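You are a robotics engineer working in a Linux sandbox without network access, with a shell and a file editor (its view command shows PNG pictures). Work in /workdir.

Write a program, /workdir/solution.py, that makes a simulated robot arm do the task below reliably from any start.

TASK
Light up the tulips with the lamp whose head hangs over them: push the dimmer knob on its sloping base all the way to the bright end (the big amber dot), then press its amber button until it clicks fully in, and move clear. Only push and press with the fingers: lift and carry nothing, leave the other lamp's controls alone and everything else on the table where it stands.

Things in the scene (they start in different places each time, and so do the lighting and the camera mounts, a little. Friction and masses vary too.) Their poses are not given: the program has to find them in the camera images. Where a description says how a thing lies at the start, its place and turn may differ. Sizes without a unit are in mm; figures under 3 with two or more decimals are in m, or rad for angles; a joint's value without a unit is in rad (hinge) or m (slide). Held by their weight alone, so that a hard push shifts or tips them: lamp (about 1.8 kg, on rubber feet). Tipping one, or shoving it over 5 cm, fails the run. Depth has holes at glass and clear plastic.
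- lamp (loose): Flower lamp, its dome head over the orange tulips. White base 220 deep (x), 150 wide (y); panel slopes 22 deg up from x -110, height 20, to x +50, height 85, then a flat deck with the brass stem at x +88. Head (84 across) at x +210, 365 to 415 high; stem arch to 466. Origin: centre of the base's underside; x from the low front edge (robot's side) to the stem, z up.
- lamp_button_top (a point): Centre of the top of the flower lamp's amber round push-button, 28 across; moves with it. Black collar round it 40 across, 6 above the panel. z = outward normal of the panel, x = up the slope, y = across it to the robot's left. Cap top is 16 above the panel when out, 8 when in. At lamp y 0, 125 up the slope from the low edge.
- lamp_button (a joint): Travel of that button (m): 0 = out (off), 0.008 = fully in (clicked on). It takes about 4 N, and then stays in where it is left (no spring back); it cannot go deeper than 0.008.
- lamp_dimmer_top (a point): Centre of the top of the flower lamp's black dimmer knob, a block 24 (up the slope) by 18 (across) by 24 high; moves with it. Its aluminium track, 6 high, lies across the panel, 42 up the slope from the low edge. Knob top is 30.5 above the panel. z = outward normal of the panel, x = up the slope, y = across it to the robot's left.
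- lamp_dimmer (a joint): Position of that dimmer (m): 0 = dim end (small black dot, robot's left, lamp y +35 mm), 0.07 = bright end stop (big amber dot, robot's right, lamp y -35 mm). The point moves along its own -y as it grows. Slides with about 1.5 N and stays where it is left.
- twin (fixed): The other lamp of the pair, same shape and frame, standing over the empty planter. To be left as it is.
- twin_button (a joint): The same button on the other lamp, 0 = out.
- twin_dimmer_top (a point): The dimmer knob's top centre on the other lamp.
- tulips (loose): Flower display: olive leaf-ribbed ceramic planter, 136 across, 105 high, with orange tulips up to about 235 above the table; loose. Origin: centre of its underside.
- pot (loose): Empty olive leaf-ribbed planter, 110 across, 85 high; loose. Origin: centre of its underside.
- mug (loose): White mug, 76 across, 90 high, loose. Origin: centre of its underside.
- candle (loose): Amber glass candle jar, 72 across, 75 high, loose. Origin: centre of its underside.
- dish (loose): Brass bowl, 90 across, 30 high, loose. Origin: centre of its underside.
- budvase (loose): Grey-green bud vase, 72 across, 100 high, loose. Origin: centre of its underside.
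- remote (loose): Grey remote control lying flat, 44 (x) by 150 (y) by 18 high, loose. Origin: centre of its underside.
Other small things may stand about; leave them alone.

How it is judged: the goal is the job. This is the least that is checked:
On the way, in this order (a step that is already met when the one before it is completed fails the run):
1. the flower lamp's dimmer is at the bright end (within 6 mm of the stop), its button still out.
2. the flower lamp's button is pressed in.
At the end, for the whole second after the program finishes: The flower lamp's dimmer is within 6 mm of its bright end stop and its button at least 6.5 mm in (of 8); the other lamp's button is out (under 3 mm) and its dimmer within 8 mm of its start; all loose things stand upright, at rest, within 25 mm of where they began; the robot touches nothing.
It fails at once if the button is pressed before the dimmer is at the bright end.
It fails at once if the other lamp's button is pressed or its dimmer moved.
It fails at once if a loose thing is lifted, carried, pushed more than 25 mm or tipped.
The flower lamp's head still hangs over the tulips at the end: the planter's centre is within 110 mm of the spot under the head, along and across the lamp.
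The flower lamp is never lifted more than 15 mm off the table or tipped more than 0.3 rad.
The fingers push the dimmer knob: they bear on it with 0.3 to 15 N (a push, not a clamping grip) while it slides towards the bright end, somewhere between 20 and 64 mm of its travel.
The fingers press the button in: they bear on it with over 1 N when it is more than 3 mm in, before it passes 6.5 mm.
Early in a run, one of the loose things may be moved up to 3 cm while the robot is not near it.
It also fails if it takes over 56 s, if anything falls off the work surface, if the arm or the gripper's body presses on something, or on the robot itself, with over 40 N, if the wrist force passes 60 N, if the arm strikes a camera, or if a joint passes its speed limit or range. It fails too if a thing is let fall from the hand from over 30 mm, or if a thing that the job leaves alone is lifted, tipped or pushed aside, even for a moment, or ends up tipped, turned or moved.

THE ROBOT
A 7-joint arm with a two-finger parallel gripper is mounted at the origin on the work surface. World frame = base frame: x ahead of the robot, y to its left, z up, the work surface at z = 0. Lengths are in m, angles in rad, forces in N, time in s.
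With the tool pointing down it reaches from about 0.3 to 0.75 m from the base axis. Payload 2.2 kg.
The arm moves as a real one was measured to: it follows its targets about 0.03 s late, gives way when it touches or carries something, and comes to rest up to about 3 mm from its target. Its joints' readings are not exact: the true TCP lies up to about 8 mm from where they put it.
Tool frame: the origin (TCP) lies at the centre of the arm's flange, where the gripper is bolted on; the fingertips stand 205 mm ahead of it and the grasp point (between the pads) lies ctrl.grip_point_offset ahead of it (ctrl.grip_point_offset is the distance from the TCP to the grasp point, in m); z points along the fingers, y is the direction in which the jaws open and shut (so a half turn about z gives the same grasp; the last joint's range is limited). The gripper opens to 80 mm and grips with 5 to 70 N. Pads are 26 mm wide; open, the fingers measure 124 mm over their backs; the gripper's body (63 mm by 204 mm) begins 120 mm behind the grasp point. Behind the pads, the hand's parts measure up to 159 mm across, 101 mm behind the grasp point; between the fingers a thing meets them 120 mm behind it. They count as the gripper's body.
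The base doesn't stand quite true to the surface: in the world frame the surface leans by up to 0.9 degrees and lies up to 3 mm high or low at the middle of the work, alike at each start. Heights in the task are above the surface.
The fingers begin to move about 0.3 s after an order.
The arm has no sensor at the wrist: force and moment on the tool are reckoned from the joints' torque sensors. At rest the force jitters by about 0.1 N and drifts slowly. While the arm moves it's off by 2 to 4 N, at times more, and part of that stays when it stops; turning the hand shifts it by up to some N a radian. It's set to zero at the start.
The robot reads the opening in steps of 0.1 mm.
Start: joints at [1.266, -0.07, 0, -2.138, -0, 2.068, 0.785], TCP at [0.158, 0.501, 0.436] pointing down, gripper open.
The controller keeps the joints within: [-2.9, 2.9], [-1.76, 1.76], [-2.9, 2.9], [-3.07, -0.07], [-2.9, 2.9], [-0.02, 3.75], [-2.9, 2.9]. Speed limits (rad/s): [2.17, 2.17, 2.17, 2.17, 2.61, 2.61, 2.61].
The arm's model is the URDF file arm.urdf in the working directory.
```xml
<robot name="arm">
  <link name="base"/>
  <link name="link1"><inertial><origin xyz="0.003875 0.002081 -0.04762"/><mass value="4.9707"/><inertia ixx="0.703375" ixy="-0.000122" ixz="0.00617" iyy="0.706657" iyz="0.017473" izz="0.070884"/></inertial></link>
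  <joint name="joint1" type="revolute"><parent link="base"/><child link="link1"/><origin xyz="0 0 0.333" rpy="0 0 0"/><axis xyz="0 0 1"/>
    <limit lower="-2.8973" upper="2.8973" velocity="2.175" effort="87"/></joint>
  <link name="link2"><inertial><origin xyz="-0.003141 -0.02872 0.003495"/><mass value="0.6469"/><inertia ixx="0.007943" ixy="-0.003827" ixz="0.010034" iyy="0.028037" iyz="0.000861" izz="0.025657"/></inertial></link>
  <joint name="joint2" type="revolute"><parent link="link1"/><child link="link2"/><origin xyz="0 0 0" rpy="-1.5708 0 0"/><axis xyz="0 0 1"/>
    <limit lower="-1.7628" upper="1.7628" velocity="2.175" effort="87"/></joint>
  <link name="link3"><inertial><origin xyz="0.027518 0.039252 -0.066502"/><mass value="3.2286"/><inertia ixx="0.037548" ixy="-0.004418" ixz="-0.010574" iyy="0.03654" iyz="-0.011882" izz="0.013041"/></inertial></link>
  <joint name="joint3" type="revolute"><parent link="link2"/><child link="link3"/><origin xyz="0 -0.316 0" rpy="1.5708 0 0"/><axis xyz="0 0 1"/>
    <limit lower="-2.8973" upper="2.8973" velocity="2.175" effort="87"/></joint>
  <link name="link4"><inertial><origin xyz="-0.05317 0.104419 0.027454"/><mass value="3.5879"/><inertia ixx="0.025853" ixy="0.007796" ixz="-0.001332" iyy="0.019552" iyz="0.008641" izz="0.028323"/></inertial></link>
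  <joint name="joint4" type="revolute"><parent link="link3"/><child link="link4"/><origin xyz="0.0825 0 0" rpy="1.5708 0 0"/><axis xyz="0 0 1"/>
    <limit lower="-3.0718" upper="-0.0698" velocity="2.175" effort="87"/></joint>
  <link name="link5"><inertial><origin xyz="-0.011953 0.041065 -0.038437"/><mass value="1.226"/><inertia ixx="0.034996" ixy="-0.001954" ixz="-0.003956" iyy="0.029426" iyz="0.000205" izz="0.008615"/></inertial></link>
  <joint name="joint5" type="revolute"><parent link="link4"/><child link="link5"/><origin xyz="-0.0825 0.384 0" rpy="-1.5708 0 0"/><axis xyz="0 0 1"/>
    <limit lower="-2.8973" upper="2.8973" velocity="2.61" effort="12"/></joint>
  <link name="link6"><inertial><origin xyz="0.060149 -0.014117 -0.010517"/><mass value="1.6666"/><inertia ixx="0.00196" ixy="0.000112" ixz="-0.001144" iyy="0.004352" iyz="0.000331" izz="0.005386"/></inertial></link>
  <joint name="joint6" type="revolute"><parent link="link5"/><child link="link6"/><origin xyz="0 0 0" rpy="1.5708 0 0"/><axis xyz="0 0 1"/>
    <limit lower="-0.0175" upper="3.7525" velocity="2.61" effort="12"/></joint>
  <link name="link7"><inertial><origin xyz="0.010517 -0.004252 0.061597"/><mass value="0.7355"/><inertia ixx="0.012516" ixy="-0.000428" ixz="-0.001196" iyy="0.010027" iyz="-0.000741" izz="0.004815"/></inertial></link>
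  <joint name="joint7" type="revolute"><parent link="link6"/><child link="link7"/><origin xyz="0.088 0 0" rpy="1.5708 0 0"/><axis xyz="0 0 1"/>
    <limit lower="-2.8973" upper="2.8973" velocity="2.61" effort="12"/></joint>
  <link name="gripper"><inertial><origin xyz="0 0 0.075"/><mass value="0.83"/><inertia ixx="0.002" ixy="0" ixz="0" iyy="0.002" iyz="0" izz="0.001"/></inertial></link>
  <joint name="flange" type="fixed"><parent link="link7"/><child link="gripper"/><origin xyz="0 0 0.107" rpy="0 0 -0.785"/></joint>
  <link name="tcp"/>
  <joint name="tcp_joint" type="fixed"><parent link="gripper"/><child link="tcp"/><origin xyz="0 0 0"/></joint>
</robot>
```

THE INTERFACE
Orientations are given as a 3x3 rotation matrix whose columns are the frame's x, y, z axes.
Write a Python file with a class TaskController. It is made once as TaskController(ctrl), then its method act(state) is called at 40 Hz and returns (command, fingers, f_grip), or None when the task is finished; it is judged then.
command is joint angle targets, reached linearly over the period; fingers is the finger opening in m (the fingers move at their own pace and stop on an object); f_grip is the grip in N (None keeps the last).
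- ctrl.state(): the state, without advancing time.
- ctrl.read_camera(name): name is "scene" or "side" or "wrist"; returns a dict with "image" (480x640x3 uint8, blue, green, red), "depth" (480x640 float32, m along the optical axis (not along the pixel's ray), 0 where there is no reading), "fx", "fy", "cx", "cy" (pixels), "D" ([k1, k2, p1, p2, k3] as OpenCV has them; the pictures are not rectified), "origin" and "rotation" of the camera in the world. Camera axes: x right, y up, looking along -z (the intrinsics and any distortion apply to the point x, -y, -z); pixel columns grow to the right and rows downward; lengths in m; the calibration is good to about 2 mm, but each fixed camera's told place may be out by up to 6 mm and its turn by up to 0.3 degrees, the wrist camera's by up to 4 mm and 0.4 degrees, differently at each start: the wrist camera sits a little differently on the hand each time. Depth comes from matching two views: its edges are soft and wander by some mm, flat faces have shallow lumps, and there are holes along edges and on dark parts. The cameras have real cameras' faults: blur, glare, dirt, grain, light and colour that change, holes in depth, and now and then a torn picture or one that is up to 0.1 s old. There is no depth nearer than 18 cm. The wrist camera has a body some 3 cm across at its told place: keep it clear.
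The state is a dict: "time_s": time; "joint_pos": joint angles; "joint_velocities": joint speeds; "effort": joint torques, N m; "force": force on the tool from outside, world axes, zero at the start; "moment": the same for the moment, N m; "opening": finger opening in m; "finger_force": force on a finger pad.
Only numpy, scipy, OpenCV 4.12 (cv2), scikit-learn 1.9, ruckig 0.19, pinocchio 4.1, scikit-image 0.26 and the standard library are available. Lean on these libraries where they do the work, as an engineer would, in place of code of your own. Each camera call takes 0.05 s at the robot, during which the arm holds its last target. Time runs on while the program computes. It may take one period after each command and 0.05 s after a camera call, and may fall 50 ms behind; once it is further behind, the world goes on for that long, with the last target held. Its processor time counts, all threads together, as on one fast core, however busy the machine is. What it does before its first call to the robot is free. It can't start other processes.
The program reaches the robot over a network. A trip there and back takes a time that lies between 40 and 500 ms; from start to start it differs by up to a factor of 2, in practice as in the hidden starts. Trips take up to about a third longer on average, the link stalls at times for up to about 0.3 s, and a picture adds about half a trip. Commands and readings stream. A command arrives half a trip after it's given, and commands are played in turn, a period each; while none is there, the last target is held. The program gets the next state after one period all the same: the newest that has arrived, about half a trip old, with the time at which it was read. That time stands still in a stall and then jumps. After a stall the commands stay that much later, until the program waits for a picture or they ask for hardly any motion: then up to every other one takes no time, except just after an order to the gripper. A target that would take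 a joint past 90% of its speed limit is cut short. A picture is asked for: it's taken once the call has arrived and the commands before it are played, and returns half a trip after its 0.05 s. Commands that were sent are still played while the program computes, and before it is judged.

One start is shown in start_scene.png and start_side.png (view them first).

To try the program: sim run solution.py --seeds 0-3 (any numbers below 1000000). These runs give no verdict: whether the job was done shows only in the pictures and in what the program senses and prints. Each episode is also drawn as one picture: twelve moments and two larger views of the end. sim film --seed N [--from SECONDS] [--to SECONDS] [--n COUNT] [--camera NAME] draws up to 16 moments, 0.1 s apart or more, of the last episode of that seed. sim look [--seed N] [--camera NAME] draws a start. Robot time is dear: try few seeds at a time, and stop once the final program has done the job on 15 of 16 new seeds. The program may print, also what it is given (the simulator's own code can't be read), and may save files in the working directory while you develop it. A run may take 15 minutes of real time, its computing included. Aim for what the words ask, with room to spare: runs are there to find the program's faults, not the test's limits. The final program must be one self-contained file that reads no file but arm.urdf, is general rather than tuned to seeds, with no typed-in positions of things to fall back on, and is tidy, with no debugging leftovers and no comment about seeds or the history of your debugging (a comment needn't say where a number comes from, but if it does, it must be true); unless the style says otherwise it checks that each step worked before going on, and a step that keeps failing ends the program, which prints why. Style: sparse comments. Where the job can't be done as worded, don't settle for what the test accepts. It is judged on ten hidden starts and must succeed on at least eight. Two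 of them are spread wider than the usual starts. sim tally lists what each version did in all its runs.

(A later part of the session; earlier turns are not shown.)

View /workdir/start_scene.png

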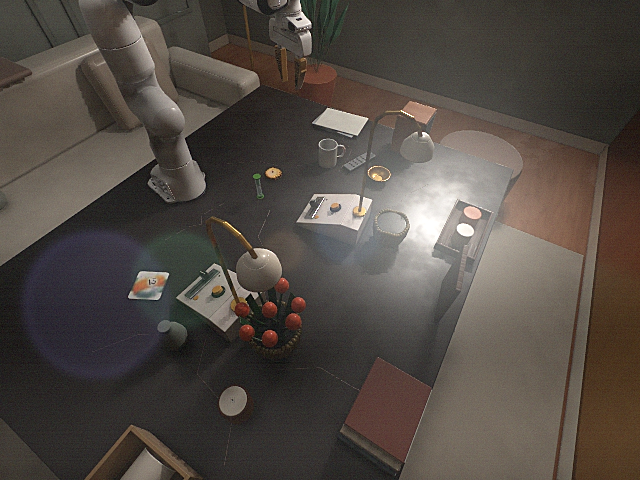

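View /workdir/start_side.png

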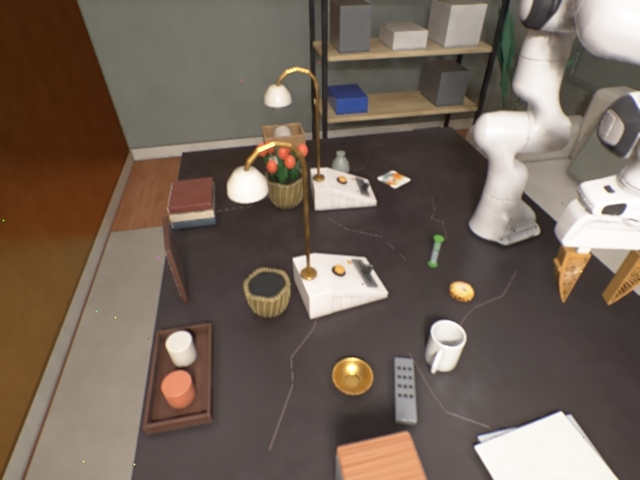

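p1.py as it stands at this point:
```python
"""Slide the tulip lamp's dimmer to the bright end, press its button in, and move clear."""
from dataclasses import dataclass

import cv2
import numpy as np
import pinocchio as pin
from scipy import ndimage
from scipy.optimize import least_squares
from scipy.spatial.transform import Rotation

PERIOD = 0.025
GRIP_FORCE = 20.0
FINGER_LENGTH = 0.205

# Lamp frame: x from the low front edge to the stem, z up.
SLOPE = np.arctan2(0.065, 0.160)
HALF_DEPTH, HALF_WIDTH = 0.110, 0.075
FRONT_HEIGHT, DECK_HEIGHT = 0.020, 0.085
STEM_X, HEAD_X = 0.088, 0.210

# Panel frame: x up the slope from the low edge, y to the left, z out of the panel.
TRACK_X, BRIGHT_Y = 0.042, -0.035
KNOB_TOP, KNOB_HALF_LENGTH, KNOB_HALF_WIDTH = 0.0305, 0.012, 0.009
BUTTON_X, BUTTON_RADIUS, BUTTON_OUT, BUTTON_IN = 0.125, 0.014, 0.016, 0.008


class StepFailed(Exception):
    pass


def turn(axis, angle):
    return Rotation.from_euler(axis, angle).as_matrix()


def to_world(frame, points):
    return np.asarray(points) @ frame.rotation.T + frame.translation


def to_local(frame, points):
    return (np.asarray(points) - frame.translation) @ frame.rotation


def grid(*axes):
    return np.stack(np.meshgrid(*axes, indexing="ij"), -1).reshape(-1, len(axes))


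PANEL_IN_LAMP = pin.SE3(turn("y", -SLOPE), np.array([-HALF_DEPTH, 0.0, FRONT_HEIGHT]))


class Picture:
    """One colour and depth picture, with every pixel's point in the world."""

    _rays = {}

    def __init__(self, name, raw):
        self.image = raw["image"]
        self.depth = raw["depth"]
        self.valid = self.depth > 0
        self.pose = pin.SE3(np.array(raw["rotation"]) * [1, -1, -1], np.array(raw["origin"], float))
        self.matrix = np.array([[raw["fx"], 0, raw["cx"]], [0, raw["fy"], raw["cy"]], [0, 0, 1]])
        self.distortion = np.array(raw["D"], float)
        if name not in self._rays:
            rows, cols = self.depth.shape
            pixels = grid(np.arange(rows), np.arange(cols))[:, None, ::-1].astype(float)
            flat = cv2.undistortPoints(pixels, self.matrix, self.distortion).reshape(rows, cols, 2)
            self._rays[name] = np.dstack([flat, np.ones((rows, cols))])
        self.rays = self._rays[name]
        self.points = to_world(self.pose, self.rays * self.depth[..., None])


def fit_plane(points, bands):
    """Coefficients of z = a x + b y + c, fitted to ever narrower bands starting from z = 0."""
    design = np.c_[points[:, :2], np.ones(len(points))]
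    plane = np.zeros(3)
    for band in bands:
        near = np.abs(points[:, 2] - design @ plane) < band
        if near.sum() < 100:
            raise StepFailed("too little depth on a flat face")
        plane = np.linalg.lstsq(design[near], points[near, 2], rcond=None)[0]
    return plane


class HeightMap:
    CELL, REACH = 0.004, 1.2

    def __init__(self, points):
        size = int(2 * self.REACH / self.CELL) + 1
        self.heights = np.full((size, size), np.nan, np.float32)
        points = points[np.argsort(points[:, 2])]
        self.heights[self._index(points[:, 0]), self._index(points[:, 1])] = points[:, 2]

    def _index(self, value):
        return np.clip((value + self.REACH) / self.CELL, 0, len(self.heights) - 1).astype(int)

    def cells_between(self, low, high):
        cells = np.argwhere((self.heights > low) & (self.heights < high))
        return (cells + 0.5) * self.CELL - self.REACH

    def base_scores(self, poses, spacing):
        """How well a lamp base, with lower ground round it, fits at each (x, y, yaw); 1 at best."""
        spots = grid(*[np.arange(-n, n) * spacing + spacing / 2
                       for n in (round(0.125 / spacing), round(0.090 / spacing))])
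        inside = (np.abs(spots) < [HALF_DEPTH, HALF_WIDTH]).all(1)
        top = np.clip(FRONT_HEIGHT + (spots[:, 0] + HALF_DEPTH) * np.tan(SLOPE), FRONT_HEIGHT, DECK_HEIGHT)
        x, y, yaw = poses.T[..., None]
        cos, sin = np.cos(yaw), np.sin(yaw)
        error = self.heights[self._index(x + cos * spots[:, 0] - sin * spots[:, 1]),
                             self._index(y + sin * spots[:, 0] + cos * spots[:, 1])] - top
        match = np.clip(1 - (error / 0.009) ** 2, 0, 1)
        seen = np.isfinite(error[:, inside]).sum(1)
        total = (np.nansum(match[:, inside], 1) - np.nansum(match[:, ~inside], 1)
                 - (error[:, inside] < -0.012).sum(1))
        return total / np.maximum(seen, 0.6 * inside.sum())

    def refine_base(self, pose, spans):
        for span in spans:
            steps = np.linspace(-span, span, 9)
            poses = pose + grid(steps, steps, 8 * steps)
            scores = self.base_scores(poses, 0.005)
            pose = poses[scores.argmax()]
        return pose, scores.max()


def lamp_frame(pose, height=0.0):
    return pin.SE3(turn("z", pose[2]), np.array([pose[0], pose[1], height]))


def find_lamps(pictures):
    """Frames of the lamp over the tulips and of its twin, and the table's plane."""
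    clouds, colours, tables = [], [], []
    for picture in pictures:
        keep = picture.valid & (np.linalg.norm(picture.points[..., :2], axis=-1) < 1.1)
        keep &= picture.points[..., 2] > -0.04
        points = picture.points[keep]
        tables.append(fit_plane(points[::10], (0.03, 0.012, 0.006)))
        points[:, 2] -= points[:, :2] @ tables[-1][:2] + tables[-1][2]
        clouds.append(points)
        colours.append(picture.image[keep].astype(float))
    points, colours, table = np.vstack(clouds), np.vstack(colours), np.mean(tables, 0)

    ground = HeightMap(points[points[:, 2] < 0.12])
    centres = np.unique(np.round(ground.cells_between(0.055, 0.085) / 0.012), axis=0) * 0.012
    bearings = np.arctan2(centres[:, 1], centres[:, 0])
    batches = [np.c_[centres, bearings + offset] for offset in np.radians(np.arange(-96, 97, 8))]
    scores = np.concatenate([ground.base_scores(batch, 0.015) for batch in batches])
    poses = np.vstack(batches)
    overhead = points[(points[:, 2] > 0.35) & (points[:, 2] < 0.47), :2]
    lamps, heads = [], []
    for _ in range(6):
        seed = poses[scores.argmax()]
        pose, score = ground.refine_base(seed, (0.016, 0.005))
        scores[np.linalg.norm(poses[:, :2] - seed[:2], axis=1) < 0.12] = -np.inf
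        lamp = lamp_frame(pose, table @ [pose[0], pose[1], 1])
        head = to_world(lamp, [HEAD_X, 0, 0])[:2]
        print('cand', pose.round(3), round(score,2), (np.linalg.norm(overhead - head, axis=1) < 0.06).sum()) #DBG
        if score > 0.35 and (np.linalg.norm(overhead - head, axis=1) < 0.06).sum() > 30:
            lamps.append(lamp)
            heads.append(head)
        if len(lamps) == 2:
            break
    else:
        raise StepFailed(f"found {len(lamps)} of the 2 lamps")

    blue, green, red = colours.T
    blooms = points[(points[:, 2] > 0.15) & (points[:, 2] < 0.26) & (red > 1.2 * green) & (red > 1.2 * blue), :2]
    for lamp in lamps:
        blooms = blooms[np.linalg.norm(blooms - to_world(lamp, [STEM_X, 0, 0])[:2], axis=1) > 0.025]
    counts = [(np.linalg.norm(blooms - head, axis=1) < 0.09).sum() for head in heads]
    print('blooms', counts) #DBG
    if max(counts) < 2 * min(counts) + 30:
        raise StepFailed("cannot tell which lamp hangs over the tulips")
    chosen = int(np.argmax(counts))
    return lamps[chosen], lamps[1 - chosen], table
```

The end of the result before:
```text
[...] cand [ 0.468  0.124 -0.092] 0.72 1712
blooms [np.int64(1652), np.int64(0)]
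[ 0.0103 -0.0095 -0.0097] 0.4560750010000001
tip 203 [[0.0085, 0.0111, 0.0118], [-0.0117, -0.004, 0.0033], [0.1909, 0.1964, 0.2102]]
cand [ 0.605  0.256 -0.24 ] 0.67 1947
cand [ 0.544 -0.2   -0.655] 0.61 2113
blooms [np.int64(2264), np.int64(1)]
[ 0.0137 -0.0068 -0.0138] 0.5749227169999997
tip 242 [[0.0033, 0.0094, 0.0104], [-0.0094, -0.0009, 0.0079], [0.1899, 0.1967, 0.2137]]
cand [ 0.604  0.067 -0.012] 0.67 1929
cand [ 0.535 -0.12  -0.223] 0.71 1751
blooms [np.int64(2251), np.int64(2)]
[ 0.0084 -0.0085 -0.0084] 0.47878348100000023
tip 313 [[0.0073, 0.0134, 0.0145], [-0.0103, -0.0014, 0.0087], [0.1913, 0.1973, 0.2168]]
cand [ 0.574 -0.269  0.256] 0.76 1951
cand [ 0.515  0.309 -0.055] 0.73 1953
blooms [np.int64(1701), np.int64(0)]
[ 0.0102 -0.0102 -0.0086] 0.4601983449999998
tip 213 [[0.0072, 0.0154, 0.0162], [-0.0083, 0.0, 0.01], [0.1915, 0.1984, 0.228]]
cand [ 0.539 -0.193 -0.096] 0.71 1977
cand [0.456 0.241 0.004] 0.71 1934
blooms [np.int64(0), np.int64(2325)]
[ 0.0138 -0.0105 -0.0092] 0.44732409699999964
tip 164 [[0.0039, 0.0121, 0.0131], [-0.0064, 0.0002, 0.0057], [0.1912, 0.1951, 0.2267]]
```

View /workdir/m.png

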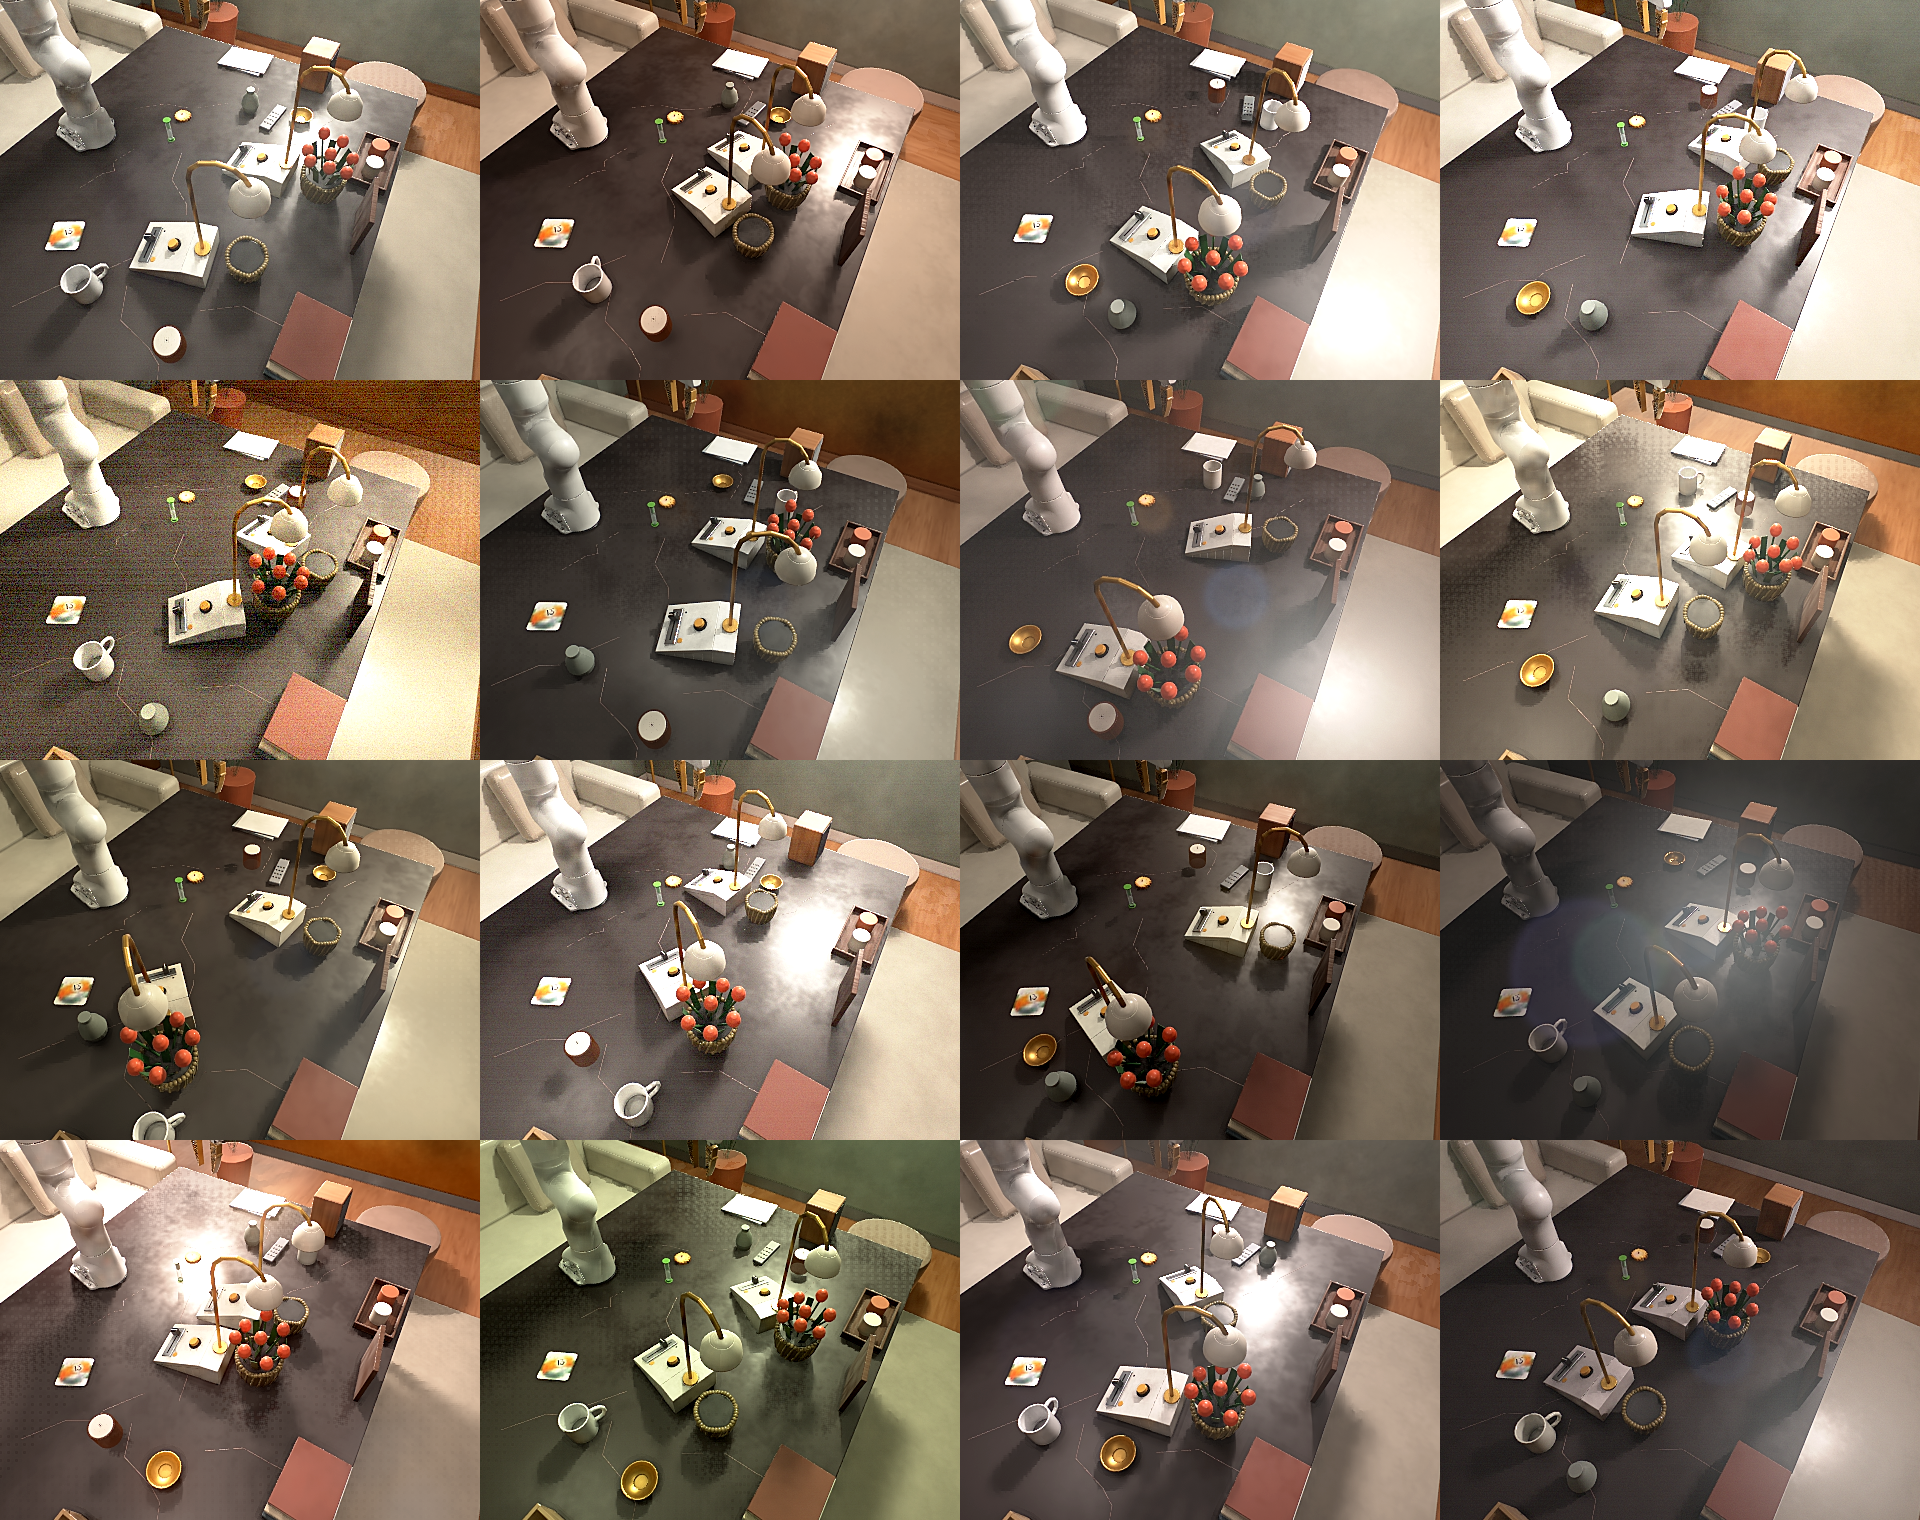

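```bash
cd /workdir; python - <<'E'
s=open('p1.py').read()
s=s.replace("clouds, colours, tables = [], [], []","clouds, tables = [], []").replace("        colours.append(picture.image[keep].astype(float))\n","")
s=s.replace("points, colours, table = np.vstack(clouds), np.vstack(colours), np.mean(tables, 0)","points, table = np.vstack(clouds), np.mean(tables, 0)")
s=s.replace("    blue, green, red = colours.T\n","    # Of all that stands under a head, only the tulips reach this high.\n").replace(" & (red > 1.2 * green) & (red > 1.2 * blue)","")
open('p1.py','w').write(s)
E
cat > p3.py <<'E'


class Kinematics:
    JOINT_MARGIN = 0.12

    def __init__(self):
        self.model = pin.buildModelFromUrdf("arm.urdf")
        self.data = self.model.createData()
        self.tcp = self.model.getFrameId("tcp")
        self.tip_in_tcp = pin.SE3(np.eye(3), np.array([0.0, 0.0, FINGER_LENGTH]))

    def tip(self, q):
        pin.framesForwardKinematics(self.model, self.data, np.asarray(q, float))
        return self.data.oMf[self.tcp] * self.tip_in_tcp

    def solve(self, tip, q):
        """Joint angles near q that put the fingertips at a pose, with the elbow kept upright."""
        goal = tip * self.tip_in_tcp.inverse()
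        q = np.array(q, float)
        for _ in range(100):
            jacobian = pin.computeFrameJacobian(self.model, self.data, q, self.tcp, pin.LOCAL)
            pin.framesForwardKinematics(self.model, self.data, q)
            error = pin.log6(self.data.oMf[self.tcp].actInv(goal)).vector
            if np.abs(error).max() < 1e-5:
                margin = np.minimum(q - self.model.lowerPositionLimit, self.model.upperPositionLimit - q)
                if margin.min() > self.JOINT_MARGIN:
                    return q
                break
            jacobian[:, 2] = 0
            step = jacobian.T @ np.linalg.solve(jacobian @ jacobian.T + 1e-4 * np.eye(6), error)
            q += step * min(1.0, 0.3 / np.abs(step).max())
        raise StepFailed(f"cannot reach {tip.translation.round(3)}")

    def clearance(self, q, obstacles):
        """Least gap between the hand, its camera or the forearm and spheres (x, y, z, radius)."""
        centres, radii = obstacles[:, :3], obstacles[:, 3]
        flange = self.tip(q) * self.tip_in_tcp.inverse()
        local = to_local(flange, centres)
        boxes = [((-0.032, -0.102, 0.0), (0.032, 0.102, 0.085)), ((0.0, -0.05, -0.01), (0.09, 0.05, 0.04))]
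        gaps = [np.linalg.norm(local - np.clip(local, low, high), axis=1) for low, high in boxes]
        chain = [flange.translation] + [self.data.oMi[joint].translation for joint in (7, 6, 4)]
        for start, end, radius in zip(chain, chain[1:], (0.06, 0.08, 0.10)):
            axis = end - start
            share = np.clip((centres - start) @ axis / (axis @ axis), 0, 1)
            gaps.append(np.linalg.norm(centres - start - share[:, None] * axis, axis=1) - radius)
        return (np.min(gaps, 0) - radii).min()


def tall_parts(lamp):
    """Spheres covering a lamp's stem and head, and what may stand under the head."""
    stem = [(STEM_X, 0, z, 0.008) for z in np.arange(DECK_HEIGHT, 0.41, 0.01)]
    bend = (HEAD_X - STEM_X) / 2
    arch = [(STEM_X + bend * (1 - np.cos(a)), 0, 0.40 + bend * np.sin(a), 0.012) for a in np.linspace(0, np.pi, 16)]
    spheres = np.array(stem + arch + [(HEAD_X, 0, 0.38, 0.048), (HEAD_X, 0, 0.16, 0.105)])
    return np.c_[to_world(lamp, spheres[:, :3]), spheres[:, 3]]


def ease(duration):
    """Minimum-jerk shares of a move, one for each period."""
    count = max(int(np.ceil(duration / PERIOD)), 1)
    t = np.arange(1, count + 1) / count
    return t ** 3 * (10 - 15 * t + 6 * t ** 2)
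E
cat > c2.py <<'E'
import pickle,time
class TaskController:
    def __init__(s, ctrl):
        s.c=ctrl; s.k=Kinematics(); s.g=s.run()
    def act(s, st):
        s.st=st
        return next(s.g, None)
    def mv(s,q,T):
        q0=s.q
        for a in ease(T):
            s.q=q0+a*(q-q0); yield s.q,0.,20
    def run(s):
        s.q=np.array(s.st['joint_pos']); d={}
        yield s.q,0.,20
        for n in ['scene','side']: d[n]=s.c.read_camera(n)
        l,tw,tb=find_lamps([Picture(n,d[n]) for n in('scene','side')])
        d['lamp']=l.homogeneous; d['views']=[]
        obs=np.vstack([tall_parts(l),tall_parts(tw)])
        P=l*PANEL_IN_LAMP; DOWN=np.diag([1.,-1,-1])
        q=s.q.copy();q[0]=0
        tk=s.k.solve(pin.SE3(DOWN,np.array([.3,0,.26])),q);tk[0]=s.q[0]
        yield from s.mv(tk.copy(),1.4)
        tk[0]=np.arctan2(P.translation[1],P.translation[0]); yield from s.mv(tk.copy(),2.2)
        for p,T in (([0.0,0,.12],1.8),([0.02,0,.06],1.)):
            for tilt in (22,16,10,4):
                try:
                    q=s.k.solve(pin.SE3(l.rotation@turn('y',-np.radians(tilt))@DOWN,to_world(P,p)),s.q);break
                except StepFailed: pass
            print(tilt,q.round(2),s.k.clearance(q,obs))
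            yield from s.mv(q,T); yield from s.mv(q,.5)
            w=s.c.read_camera('wrist');st=s.c.state()
            print('err',(s.k.tip(st['joint_pos']).translation-s.k.tip(q).translation).round(4),st['force'].round(1))
            d['views'].append((w,st))
        pickle.dump(d,open(f'data/v_{l.translation[0]:.3f}_{l.translation[1]:.3f}.pkl','wb'))
E
cat p1.py p3.py c2.py > cap2.py; sim run cap2.py --seeds 17,18,21,22,14; python - <<'E'
import pickle,glob,cv2,numpy as np
o=[]
for f in sorted(glob.glob('data/v_*')):
    d=pickle.load(open(f,'rb'));print(f)
    o.append(np.hstack([x for w,_ in d['views'] for x in (w['image'],cv2.applyColorMap(np.clip((w['depth']-.18)/.25*255,0,255).astype(np.uint8),cv2.COLORMAP_TURBO))]))
cv2.imwrite('m.png',cv2.resize(np.vstack(o),None,fx=.75,fy=.75,interpolation=cv2.INTER_AREA))
E
```

View /workdir/m.png

```text
seed 17: ran (9.97 s, 0.57 s of it while the program computed)
  peaks (forces smoothed over 0.04 s; joint_speed as a share of its limit): {'wrist_N': 1.7, 'joint_speed': 0.49}
  printed:
    cand [ 0.625  0.124 -0.079] 0.72 1965
    cand [ 0.513 -0.157  0.147] 0.7 1772
    blooms [np.int64(2715), np.int64(0)]
    22 [ 0.29 -0.21 -0.   -2.73 -0.48  2.85  1.59] 0.21354806861494136
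    err [-0.0001  0.0004 -0.0009] [ 3.5 -1.2  1. ]
    22 [ 0.22  0.03 -0.   -2.61 -0.68  2.97  1.73] 0.17248253830825053
    err [-0.0006 -0.0003 -0.0011] [ 3.2 -1.9  3.3]
seed 18: ran (9.67 s, 0.37 s of it while the program computed)
  peaks (forces smoothed over 0.04 s; joint_speed as a share of its limit): {'wrist_N': 2.02, 'joint_speed': 0.66}
  printed:
    cand [ 0.471 -0.25  -0.771] 0.7 2357
    cand [ 0.576  0.197 -0.151] 0.68 1924
    blooms [np.int64(2137), np.int64(0)]
    10 [-0.34 -0.46 -0.   -2.87 -0.13  2.57  1.32] 0.1752349176852304
    err [-0.0009 -0.0001 -0.0002] [ 6.  -1.1 -0.2]
    22 [-0.49 -0.24 -0.   -2.91 -0.83  3.    1.88] 0.17248109289409955
    err [-0.0005  0.0005 -0.0008] [ 5.7 -1.7  2.1]
seed 21: ran (9.76 s, 0.31 s of it while the program computed)
  peaks (forces smoothed over 0.04 s; joint_speed as a share of its limit): {'wrist_N': 1.56, 'joint_speed': 0.49}
  printed:
    cand [ 0.577 -0.238 -0.245] 0.72 2093
    cand [ 0.611  0.147 -0.188] 0.71 1832
    blooms [np.int64(0), np.int64(2399)]
    22 [ 0.41 -0.19 -0.   -2.68 -0.59  2.75  1.9 ] 0.21354754627856024
    err [-0.0007 -0.0008 -0.0006] [ 0.5 -3.3  1. ]
    22 [ 0.32  0.03 -0.   -2.57 -0.76  2.87  2.  ] 0.1724815427755897
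    err [ 0.0002 -0.0003 -0.0009] [ 1.  -2.3  0.5]
seed 22: ran (9.95 s, 0.38 s of it while the program computed)
  peaks (forces smoothed over 0.04 s; joint_speed as a share of its limit): {'wrist_N': 2.03, 'joint_speed': 0.64}
  printed:
    cand [0.507 0.09  0.219] 0.73 1849
    cand [ 0.491 -0.125  0.17 ] 0.71 1790
    blooms [np.int64(1), np.int64(2039)]
    10 [-0.48 -0.52 -0.   -2.9   0.18  2.52  0.  ] 0.17523492275730795
    err [-0.0008  0.0001 -0.0002] [-0.   1.8  0.9]
    22 [-0.35 -0.3  -0.   -2.94  0.85  2.89 -0.54] 0.1724810733313673
    err [-0.0011 -0.0005 -0.0006] [-0.5  1.9  0.3]
seed 14: ran (10.16 s, 0.67 s of it while the program computed)
  peaks (forces smoothed over 0.04 s; joint_speed as a share of its limit): {'wrist_N': 1.55, 'joint_speed': 0.7}
  printed:
    cand [ 0.592 -0.177  0.658] 0.73 1610
    cand [ 0.633  0.191 -0.297] 0.73 1856
    blooms [np.int64(2179), np.int64(1)]
    22 [-0.67  0.06 -0.   -2.31  0.56  2.38 -0.95] 0.21354739673050283
    err [-0.0009 -0.0004 -0.0009] [-0.5  1.4 -0.9]
    22 [-0.58  0.18 -0.   -2.3   0.64  2.5  -0.96] 0.17248110985328627
    err [-0.0005 -0.0003 -0.0008] [-1.7  2.2  0.6]
seed 14 drawn, picture: /workdir/pics/film_11_14.png
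seed 17 drawn, picture: /workdir/pics/film_11_17.png
seed 18 drawn, picture: /workdir/pics/film_11_18.png
seed 21 drawn, picture: /workdir/pics/film_11_21.png
seed 22 drawn, picture: /workdir/pics/film_11_22.png
5 run
data/v_0.471_-0.249.pkl
data/v_0.491_-0.125.pkl
data/v_0.592_-0.177.pkl
data/v_0.611_0.147.pkl
data/v_0.625_0.124.pkl
```

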